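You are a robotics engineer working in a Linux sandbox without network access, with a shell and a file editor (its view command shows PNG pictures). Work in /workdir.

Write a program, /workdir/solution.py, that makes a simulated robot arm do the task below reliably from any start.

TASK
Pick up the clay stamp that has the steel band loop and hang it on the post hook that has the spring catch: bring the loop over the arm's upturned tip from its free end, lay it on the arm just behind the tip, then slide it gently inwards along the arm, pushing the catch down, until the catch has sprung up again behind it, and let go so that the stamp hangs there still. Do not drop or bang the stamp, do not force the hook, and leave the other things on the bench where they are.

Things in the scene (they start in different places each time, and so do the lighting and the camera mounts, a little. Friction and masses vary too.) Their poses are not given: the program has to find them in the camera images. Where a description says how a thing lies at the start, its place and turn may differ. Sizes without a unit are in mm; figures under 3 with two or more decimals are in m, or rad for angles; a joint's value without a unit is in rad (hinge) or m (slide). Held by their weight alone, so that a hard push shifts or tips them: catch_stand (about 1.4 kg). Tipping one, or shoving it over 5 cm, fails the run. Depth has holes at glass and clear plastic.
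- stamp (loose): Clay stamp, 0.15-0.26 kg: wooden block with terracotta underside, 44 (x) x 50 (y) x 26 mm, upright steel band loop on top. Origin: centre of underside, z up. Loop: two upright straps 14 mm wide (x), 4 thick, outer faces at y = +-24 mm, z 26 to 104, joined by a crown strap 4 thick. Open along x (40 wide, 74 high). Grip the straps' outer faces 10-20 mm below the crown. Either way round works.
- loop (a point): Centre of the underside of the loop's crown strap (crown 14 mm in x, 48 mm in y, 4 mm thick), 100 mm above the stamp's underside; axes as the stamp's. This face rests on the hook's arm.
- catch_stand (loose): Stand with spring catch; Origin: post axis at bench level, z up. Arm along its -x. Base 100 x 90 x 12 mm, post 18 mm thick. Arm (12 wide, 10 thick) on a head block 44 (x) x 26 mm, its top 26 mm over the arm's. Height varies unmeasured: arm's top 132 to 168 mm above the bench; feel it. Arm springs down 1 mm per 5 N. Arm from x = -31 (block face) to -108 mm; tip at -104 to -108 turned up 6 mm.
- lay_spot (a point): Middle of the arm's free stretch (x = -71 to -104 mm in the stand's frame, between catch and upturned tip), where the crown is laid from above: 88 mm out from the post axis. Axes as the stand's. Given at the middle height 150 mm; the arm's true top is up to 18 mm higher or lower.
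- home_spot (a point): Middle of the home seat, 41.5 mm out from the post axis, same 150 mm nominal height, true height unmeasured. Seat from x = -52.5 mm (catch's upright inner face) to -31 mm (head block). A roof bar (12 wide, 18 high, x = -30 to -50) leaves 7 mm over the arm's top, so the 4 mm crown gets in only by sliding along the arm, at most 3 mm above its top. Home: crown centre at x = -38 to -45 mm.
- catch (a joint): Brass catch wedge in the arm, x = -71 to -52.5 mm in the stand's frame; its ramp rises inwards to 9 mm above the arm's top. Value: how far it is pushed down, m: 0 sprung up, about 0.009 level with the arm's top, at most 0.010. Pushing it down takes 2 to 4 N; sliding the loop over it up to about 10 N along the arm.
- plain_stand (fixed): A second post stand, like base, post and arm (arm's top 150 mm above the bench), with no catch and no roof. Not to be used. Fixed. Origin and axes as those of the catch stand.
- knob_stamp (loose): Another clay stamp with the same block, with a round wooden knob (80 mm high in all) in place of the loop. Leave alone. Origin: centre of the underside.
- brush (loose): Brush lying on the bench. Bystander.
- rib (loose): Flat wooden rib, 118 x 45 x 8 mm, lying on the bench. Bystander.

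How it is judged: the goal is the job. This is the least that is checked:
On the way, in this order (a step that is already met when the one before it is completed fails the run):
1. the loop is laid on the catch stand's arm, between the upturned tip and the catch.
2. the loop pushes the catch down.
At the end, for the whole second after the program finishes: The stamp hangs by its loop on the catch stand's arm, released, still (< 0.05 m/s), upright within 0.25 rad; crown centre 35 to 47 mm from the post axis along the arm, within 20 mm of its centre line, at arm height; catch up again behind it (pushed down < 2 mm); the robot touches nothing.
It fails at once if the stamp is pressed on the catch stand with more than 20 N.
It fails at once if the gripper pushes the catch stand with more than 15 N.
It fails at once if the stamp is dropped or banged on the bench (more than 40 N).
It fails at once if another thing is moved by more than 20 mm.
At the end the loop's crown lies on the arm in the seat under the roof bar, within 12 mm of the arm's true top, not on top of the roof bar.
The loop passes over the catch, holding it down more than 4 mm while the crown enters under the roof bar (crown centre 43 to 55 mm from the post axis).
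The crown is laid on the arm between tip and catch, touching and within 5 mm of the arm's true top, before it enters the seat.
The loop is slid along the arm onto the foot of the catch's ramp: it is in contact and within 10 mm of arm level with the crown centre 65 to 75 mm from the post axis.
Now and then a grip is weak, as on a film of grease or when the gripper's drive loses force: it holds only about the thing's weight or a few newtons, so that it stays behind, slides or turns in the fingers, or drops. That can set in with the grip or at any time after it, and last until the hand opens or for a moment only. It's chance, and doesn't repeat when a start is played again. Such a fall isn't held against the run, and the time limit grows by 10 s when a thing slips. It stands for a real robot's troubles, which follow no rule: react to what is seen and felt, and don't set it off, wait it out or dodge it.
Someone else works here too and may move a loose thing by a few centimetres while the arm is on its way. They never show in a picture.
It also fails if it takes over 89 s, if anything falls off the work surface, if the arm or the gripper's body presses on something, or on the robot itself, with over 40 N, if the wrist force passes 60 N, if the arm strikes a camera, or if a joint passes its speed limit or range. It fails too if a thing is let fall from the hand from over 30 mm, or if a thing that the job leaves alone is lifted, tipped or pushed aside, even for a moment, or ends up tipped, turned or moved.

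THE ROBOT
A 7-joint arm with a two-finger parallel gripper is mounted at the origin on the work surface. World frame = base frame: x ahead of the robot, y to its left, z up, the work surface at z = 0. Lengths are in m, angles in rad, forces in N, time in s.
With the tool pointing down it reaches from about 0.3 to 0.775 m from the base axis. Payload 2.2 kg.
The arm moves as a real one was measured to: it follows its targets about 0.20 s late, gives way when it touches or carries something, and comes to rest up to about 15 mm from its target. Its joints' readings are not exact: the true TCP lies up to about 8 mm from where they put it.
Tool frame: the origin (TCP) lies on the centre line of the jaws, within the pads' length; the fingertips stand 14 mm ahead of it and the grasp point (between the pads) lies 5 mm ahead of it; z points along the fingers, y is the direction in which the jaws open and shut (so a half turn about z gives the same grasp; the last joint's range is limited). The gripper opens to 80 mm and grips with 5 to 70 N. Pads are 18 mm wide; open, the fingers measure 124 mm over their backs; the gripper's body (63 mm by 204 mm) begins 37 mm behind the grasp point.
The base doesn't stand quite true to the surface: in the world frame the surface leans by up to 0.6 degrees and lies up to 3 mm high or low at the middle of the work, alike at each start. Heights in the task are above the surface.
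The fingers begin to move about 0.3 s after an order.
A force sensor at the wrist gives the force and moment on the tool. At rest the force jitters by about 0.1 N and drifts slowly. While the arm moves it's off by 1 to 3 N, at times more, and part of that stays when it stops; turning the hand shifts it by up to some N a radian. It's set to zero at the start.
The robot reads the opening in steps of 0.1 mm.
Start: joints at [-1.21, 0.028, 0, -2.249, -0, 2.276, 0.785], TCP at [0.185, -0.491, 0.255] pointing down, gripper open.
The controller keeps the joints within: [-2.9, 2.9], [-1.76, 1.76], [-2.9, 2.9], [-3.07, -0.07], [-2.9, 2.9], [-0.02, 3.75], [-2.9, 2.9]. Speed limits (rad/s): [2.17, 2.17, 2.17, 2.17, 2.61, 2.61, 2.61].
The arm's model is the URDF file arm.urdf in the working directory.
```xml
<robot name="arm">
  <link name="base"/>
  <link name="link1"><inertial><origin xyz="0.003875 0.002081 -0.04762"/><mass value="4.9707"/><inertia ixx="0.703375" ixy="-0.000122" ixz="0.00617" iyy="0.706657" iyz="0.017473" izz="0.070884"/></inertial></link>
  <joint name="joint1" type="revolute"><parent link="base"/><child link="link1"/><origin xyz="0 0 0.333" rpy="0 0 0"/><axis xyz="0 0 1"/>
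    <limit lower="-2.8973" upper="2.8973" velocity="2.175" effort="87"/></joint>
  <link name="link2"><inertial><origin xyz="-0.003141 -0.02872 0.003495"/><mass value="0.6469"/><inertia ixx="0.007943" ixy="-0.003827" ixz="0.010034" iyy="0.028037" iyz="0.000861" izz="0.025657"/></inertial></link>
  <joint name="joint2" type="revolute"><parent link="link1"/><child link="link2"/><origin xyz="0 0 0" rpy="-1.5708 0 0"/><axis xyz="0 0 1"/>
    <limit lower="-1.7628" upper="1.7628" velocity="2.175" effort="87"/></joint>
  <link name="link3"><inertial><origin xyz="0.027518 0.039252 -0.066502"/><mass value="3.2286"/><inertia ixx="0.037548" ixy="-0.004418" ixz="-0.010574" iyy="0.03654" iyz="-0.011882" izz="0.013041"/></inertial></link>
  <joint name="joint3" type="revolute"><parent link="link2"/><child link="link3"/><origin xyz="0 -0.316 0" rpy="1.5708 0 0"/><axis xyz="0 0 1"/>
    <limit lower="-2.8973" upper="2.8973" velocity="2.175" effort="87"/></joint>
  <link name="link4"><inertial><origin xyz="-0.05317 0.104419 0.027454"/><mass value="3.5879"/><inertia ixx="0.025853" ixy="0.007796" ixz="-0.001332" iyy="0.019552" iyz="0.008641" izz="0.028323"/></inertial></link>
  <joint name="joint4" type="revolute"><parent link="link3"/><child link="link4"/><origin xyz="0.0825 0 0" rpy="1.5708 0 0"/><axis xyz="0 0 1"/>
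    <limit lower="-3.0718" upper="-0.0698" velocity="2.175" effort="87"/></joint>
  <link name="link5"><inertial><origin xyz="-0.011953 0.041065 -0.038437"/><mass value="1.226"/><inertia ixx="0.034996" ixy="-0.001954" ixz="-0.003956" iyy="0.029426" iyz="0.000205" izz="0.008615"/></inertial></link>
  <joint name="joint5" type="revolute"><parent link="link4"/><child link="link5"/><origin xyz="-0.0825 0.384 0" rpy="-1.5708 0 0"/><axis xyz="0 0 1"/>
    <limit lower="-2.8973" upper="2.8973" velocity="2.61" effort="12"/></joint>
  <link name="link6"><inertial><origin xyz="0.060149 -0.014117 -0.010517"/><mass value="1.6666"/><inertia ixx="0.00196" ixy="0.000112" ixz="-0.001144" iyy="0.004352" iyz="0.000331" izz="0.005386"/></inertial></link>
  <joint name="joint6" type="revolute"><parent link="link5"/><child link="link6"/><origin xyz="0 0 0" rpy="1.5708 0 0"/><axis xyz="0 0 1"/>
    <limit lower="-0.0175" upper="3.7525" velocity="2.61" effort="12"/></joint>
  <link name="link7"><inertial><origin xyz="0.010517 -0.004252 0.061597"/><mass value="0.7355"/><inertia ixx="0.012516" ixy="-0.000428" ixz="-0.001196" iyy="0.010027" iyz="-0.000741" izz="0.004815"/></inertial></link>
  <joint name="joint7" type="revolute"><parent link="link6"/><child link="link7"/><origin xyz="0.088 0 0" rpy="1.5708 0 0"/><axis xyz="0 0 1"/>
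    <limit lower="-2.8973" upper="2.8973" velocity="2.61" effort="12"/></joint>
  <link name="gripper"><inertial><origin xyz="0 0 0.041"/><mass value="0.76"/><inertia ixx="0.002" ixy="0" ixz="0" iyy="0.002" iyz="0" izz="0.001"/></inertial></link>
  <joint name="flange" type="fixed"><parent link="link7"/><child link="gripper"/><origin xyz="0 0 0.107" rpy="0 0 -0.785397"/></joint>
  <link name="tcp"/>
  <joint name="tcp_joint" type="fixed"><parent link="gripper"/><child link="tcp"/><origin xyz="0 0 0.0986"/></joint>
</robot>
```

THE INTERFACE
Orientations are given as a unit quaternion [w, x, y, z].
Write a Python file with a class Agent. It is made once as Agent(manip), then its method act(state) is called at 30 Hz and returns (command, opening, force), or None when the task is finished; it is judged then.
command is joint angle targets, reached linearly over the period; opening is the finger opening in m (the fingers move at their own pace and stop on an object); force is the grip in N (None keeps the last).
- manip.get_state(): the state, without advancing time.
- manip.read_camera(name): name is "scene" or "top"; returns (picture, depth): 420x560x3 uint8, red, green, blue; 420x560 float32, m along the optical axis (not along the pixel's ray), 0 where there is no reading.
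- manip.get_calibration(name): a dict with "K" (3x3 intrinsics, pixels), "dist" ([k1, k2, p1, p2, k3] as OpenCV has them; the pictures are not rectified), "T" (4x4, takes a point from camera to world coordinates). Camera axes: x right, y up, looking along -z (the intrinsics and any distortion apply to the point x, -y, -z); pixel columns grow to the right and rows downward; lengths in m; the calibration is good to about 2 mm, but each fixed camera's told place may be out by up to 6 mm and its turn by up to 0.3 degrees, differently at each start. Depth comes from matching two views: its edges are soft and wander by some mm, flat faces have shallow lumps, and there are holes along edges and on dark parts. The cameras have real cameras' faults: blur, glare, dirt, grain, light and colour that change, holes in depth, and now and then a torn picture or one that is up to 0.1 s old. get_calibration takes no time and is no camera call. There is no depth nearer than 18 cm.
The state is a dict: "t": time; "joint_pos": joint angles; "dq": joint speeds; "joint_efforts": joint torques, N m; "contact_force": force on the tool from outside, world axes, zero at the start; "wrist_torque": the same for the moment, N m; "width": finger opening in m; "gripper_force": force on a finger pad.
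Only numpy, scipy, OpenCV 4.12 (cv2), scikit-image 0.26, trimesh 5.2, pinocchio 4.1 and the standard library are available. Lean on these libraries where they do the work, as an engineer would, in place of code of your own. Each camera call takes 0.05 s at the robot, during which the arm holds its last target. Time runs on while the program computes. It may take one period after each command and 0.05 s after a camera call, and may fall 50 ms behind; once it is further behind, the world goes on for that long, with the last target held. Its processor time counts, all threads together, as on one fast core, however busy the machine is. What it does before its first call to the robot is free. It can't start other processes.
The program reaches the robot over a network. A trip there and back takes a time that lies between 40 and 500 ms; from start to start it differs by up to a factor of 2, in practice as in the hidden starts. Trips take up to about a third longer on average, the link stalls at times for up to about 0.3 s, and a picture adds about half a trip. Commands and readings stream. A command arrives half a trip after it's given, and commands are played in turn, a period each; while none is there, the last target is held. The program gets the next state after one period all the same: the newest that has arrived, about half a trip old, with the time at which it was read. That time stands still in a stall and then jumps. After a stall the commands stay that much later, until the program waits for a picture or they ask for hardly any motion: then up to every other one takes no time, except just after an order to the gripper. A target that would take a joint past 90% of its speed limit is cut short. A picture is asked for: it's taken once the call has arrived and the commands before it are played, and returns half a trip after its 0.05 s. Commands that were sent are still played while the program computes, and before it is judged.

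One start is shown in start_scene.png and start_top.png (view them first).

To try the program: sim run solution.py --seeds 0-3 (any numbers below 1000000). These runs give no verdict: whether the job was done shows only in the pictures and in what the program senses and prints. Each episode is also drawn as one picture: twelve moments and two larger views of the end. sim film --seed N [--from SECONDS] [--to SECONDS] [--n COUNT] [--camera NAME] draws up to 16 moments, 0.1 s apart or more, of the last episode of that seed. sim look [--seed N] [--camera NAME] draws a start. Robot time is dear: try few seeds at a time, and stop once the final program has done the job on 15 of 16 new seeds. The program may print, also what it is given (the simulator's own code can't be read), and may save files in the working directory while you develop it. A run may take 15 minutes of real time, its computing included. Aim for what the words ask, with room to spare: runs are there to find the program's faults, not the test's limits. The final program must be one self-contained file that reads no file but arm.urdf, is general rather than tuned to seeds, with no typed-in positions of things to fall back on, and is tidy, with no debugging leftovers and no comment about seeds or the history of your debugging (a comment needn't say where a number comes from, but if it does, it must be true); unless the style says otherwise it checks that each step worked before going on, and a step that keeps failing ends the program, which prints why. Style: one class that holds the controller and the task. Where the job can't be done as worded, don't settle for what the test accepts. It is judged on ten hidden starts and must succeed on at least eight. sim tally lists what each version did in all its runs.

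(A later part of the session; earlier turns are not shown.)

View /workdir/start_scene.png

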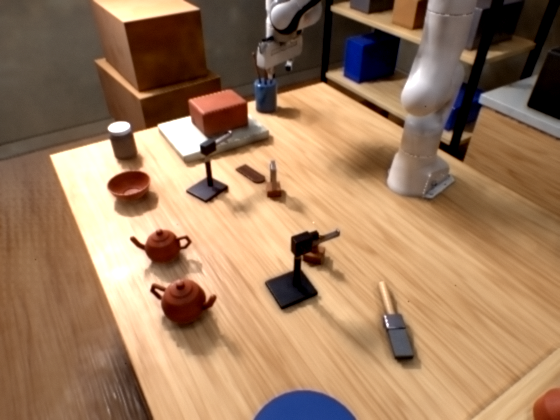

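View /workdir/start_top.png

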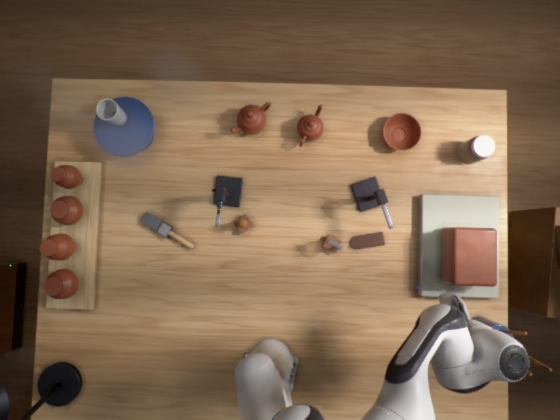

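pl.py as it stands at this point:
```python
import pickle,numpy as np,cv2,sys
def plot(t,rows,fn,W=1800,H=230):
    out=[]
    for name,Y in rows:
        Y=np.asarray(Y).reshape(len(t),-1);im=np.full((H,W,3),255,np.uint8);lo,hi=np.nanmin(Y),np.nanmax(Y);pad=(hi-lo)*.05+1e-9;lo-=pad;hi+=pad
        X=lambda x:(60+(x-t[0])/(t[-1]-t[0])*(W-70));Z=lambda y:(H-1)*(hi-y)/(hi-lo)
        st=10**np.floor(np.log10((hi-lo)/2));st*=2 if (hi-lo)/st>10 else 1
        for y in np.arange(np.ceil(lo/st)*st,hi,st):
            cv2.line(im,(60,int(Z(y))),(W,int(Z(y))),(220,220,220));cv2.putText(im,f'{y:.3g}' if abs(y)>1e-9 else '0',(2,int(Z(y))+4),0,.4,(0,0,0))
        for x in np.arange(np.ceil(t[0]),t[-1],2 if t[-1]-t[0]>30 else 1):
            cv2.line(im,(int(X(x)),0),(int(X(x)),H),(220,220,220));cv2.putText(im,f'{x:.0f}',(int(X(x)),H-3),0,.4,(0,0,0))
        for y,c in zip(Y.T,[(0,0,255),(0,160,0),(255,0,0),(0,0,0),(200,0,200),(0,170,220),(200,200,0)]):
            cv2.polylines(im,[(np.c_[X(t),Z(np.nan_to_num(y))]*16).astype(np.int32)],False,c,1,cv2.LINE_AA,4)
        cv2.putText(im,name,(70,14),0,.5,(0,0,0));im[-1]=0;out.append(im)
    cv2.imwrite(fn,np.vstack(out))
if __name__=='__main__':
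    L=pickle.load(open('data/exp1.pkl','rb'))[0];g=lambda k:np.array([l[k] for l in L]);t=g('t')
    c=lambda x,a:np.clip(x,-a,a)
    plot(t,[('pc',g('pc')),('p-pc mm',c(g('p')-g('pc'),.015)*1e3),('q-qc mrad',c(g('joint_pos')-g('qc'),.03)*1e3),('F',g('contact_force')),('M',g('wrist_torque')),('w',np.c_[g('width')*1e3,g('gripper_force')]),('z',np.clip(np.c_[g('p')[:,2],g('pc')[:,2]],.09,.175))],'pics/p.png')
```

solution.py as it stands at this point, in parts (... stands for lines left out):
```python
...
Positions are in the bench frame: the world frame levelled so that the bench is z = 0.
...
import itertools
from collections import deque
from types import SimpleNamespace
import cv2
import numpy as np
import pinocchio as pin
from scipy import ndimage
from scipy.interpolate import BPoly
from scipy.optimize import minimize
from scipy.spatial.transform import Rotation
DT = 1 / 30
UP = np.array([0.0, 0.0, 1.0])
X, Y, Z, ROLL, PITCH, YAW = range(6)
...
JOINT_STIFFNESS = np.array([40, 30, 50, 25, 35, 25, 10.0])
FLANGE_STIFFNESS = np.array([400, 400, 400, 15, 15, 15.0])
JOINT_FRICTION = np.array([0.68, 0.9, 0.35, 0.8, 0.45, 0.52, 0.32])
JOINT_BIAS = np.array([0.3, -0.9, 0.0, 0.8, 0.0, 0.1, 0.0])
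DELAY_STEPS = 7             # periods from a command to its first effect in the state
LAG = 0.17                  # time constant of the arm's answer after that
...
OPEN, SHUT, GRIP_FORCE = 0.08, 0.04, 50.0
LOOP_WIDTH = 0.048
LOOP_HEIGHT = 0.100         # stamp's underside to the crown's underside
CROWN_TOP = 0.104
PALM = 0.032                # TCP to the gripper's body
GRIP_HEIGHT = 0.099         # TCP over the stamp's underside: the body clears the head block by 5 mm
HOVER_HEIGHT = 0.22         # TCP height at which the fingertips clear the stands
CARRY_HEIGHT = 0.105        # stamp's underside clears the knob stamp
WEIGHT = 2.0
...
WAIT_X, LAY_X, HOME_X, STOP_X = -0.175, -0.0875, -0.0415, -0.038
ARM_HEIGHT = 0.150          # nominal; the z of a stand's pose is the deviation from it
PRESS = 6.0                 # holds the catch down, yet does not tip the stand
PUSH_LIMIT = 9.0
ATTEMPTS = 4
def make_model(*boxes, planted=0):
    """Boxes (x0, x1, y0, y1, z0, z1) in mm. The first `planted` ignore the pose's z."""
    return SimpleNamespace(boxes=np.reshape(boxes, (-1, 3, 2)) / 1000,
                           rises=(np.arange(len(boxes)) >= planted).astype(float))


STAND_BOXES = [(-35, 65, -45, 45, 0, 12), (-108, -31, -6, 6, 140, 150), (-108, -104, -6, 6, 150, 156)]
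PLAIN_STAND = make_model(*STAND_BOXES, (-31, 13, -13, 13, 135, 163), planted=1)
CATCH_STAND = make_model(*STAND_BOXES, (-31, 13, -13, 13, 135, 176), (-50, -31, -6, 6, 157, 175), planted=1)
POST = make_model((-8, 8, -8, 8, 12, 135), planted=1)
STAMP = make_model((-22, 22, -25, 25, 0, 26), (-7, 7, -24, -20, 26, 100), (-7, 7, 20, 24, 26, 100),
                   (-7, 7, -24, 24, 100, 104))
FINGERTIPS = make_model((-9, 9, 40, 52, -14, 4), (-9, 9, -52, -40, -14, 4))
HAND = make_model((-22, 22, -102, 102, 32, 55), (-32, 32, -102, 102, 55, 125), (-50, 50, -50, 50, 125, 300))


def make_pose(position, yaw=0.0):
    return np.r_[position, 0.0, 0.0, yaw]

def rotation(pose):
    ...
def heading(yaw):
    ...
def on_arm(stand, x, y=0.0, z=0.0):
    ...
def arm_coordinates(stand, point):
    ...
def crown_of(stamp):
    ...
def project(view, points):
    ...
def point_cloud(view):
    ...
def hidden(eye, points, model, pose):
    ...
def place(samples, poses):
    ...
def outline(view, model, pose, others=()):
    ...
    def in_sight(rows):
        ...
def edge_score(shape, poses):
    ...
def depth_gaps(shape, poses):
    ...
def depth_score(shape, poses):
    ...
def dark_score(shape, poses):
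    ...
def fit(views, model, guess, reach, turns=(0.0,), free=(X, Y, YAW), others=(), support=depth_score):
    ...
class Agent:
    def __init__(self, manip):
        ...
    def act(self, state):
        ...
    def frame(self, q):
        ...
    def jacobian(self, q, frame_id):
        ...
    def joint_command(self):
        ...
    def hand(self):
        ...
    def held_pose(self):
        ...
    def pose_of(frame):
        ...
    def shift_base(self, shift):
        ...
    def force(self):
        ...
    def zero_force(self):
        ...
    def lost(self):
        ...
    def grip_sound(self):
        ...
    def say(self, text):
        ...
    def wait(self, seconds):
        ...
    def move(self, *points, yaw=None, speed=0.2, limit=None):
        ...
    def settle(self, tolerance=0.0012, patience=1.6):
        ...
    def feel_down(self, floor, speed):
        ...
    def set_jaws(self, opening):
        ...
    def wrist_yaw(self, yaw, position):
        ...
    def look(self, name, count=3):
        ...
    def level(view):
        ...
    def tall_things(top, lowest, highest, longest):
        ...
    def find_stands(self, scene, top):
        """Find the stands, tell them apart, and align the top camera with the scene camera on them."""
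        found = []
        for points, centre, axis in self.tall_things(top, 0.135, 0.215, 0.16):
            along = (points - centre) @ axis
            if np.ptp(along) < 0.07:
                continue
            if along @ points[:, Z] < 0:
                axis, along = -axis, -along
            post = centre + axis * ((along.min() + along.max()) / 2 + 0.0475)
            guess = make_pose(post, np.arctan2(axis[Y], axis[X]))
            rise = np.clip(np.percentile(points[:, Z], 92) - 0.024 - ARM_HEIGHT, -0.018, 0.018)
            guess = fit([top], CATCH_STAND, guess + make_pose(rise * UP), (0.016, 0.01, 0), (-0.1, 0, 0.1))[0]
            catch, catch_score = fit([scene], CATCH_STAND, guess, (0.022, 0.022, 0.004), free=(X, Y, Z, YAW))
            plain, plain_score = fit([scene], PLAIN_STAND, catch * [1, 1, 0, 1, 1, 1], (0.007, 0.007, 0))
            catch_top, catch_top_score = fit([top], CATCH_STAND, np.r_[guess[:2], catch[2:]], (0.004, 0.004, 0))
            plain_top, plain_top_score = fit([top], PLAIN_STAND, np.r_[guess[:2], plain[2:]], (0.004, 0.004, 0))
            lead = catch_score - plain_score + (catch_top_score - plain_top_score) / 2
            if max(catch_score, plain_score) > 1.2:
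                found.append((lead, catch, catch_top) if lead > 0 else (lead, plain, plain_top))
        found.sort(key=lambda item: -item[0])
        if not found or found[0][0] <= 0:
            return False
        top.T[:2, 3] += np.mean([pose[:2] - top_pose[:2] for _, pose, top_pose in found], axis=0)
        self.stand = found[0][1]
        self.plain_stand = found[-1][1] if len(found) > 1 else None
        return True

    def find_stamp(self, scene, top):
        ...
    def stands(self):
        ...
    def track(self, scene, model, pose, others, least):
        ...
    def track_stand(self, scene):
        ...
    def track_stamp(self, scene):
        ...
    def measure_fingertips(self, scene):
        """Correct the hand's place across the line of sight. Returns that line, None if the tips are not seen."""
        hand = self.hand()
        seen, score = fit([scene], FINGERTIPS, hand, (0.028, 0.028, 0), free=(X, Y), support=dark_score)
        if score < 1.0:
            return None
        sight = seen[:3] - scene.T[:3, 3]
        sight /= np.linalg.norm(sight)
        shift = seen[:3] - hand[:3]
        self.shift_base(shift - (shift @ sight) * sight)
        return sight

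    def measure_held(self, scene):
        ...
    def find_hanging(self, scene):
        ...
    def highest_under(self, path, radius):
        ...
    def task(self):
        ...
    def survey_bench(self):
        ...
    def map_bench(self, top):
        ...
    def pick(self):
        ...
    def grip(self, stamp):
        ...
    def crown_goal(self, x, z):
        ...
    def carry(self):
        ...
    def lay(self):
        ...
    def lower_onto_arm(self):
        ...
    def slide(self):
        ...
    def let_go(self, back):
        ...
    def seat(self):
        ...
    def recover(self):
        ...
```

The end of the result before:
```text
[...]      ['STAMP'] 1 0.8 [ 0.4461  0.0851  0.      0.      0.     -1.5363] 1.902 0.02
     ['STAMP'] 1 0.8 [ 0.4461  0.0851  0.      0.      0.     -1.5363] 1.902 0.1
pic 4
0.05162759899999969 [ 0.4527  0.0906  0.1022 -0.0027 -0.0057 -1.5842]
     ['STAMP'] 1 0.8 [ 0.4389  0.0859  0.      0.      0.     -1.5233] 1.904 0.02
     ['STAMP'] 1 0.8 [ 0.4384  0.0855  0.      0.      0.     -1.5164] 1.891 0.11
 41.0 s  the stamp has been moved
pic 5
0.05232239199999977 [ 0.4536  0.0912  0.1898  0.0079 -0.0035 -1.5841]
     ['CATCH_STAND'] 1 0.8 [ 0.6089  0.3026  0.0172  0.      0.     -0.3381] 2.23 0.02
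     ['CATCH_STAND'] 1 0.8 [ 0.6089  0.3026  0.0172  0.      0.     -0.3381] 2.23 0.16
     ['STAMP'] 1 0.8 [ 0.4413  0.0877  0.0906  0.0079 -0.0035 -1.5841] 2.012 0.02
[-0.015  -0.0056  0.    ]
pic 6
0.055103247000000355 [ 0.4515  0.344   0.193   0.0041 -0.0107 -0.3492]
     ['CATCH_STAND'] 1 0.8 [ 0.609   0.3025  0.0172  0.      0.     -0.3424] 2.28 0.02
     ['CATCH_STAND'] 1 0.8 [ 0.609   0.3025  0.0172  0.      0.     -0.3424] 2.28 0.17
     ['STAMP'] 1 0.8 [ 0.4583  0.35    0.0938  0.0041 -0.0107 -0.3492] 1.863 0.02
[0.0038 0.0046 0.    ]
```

```bash
cd /workdir; cat > wrap.txt <<'E'

import pickle as _pk, os as _os, time as _tm
_Base=Agent;_fit=fit;_fits=[];_ag=[]
def fit(views,model,guess,*a,**k):
    r=_fit(views,model,guess,*a,**k)
    _fits.append((_ag[0].state['t'],[n for n in('CATCH_STAND','PLAIN_STAND','STAMP','FINGERTIPS') if globals()[n] is model][0],len(_ag[0].pics)-1,guess.copy(),r,len(views)));return r
class _M:
    def __init__(s,m):s.m=m;s.buf=[]
    def read_camera(s,n):r=s.m.read_camera(n);s.buf.append(r);return r
    def get_calibration(s,n):return s.m.get_calibration(n)
class Agent(_Base):
    def __init__(s,m):
        super().__init__(_M(m));s.log=[];s.pics=[];_ag.append(s);s.fn=f'data/r{int(_tm.time())%100000}_{_os.getpid()}.pkl';print('LOG',s.fn);s.saved=0
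    def look(s,n,*a,**k):
        s.manip.buf=[];v=super().look(n,*a,**k);s.pics.append((n,s.state,s.manip.buf,v.T,s.hand()));return v
    def shift_base(s,d):
        s.say(f'  shift {np.round(d*1e3,1)} bias {np.round(s.bias,2)}');super().shift_base(d)
    def save(s):
        _pk.dump(dict(log=s.log,pics=s.pics,fits=_fits,stand=s.stand,cal={n:s.manip.get_calibration(n) for n in('scene','top')}),open(s.fn,'wb'))
    def act(s,st):
        try:r=super().act(st)
        except Exception:
            s.save();raise
        if r is None:s.save();return r
        s.log.append(dict(st,qc=r[0],goal=s.goal.copy(),hand=s.hand(),push=s.push.copy(),f=s.force(),bias=s.bias.copy(),qg=s.q_goal,crown=arm_coordinates(s.stand,crown_of(s.held_pose())) if s.held is not None else np.full(3,np.nan)))
        if len(s.log)%150==0:_pk.dump(dict(log=s.log,stand=s.stand),open(s.fn,'wb'))
        return r
E
cat > go.sh <<'E'
cat solution.py wrap.txt > dbg.py; sim run dbg.py --seeds $1 | tee out.txt
python - <<'P'
import re,os
for m in re.finditer(r'seed (\d+):.*?LOG (\S+)',open('out.txt').read(),re.S):
    if os.path.exists(m[2]):os.replace(m[2],f'data/run{m[1]}.pkl')
P
E
cat > show.py <<'E'
from pl import *
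import solution as S
d=pickle.load(open(f'data/run{sys.argv[1]}.pkl','rb'));L=d['log']
if len(sys.argv)>2:L=[l for l in L if float(sys.argv[2])<l['t']<float(sys.argv[3])]
g=lambda k:np.array([l[k] for l in L]);t=g('t');R=S.rotation(d['stand']);c=lambda x,a:np.clip(x,-a,a)
plot(t,[('hand-goal mm (stand axes)',c((g('hand')[:,:3]-g('goal'))@R,.008)*1e3),('roll pitch mrad',c(g('hand')[:,3:5],.04)*1e3),('F (stand axes), push',np.c_[c(g('f')@R,15),(g('push')@R)[:,[0,2]]]),('crown x',g('crown')[:,0].clip(-.12,0)*1e3),('crown y z',c(g('crown')[:,1:],.012)*1e3),('w',np.c_[g('width')*1e3,g('gripper_force')]),('bias',g('bias'))],'pics/p.png')
E
bash go.sh 0-1; python show.py 0
```

View /workdir/pics/p.png

```text
seed 0: ran (46.71 s, 2.08 s of it while the program computed)
  peaks (forces smoothed over 0.04 s; joint_speed as a share of its limit): {'wrist_N': 5.94, 'joint_speed': 0.77}
  printed:
    LOG data/r14583_5773.pkl
      6.0 s    shift [-11.6   4.9   4.1] bias [ 0.3  -1.07 -0.11  1.14  0.09  0.11 -0.01]
     14.1 s    shift [-4.4 -5.7 -5.7] bias [ 0.3  -1.09 -0.1   1.16  0.11  0.11 -0.01]
     22.6 s    shift [-0.5  0.3  0. ] bias [ 0.32 -0.79 -0.02  0.64  0.29 -0.02  0.04]
     28.3 s    shift [-0.1  0.1  0. ] bias [ 0.55 -0.94  0.26  0.88  0.29 -0.03 -0.02]
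     34.1 s  laid on the arm, -3.0 mm from the height seen
     40.5 s  met the head block at x = -40.7 mm, 2.5 N
     44.2 s  the stamp hangs at x = -40.5 mm, y = 1.7 mm
     44.2 s  done: the stamp hangs in the seat behind the catch
seed 1: ran (49.93 s, 1.99 s of it while the program computed)
  peaks (forces smoothed over 0.04 s; joint_speed as a share of its limit): {'wrist_N': 6.15, 'joint_speed': 0.52}
  printed:
    LOG data/r14583_5774.pkl
      6.4 s    shift [-3.   1.6 -0.1] bias [ 0.3 -0.9  0.   0.8  0.   0.1  0. ]
     16.5 s    shift [-0.3 -0.7 -0.5] bias [ 0.35 -1.37 -0.1   1.21  0.19  0.08 -0.03]
     25.4 s    shift [-1.4  0.   0. ] bias [ 0.32 -1.07 -0.09  0.81  0.34 -0.01 -0.02]
     30.9 s    shift [-0.1 -0.5  0. ] bias [ 0.32 -1.07 -0.09  0.81  0.34 -0.01 -0.02]
     36.9 s  laid on the arm, +0.6 mm from the height seen
     43.2 s  met the head block at x = -41.7 mm, 2.8 N
     47.1 s  the stamp hangs at x = -40.4 mm, y = 2.6 mm
     47.1 s  done: the stamp hangs in the seat behind the catch
seed 0 drawn, picture: /workdir/pics/film_7_0.png
seed 1 drawn, picture: /workdir/pics/film_7_1.png
2 run
```

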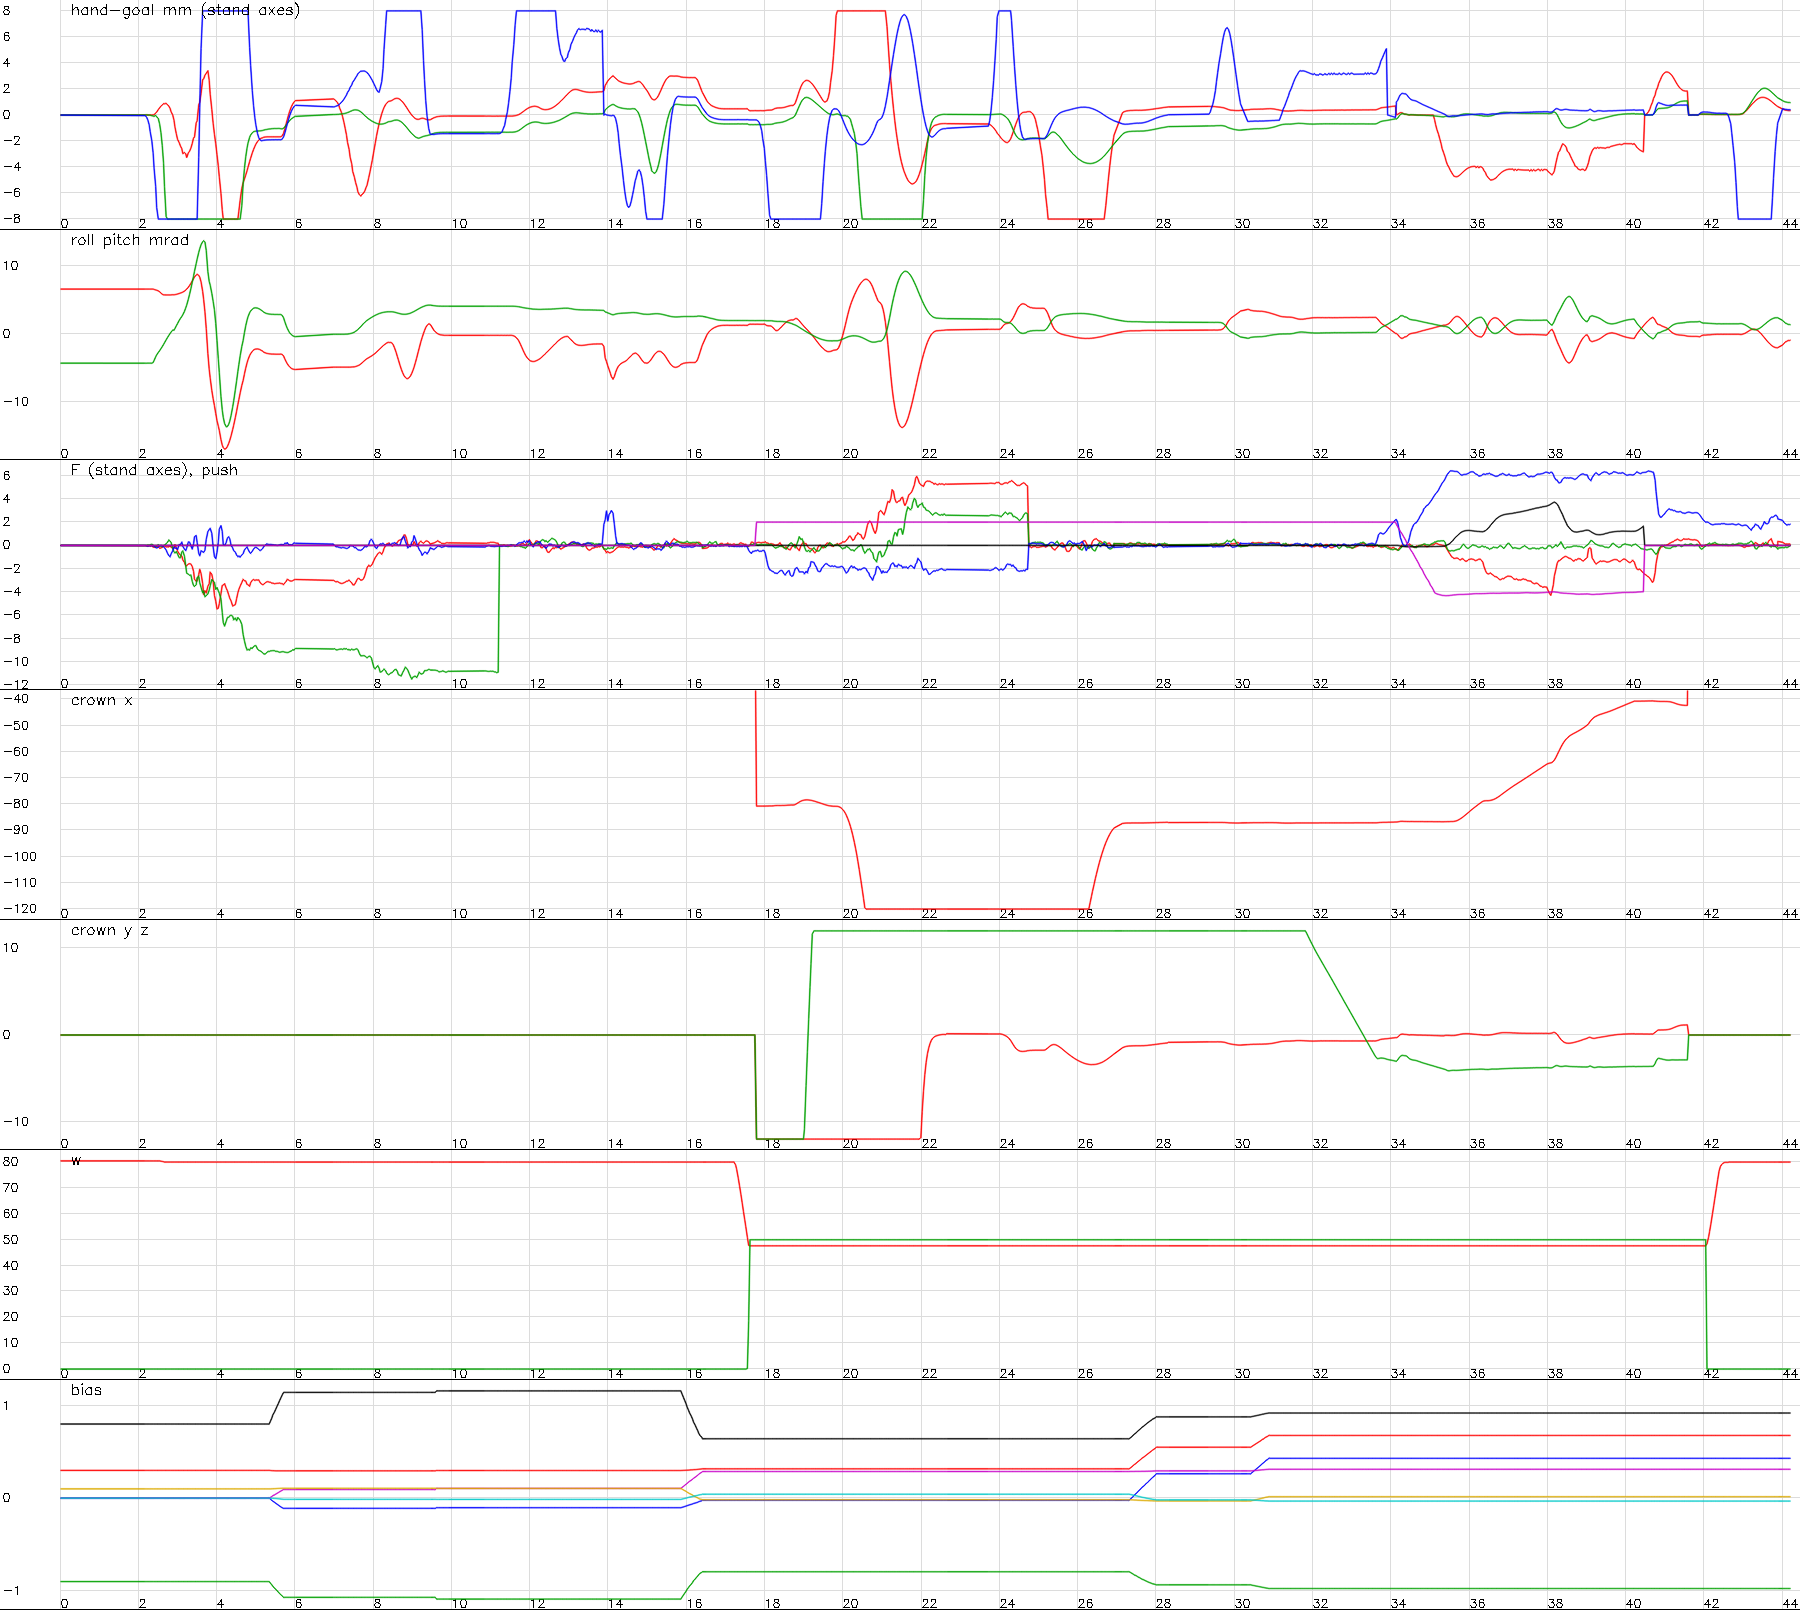

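View /workdir/pics/film_7_0.png

```bash
cd /workdir; python show.py 1 30 48; sim film --seed 1 --from 38 --to 49 --n 4 --camera xyz
```

View /workdir/pics/p.png

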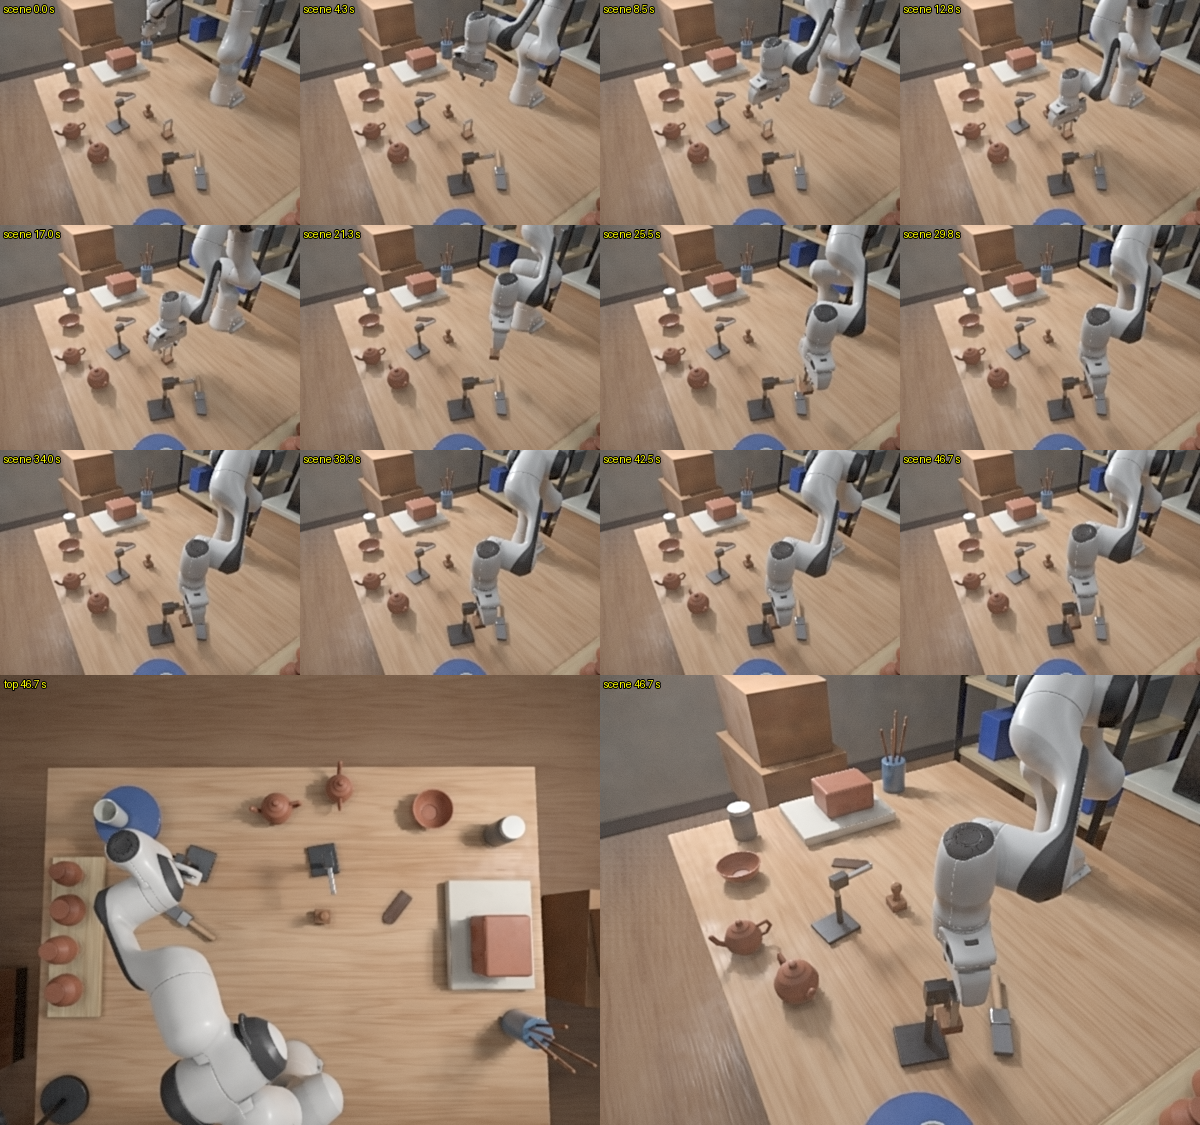

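```text
refused: cameras: scene, top
```

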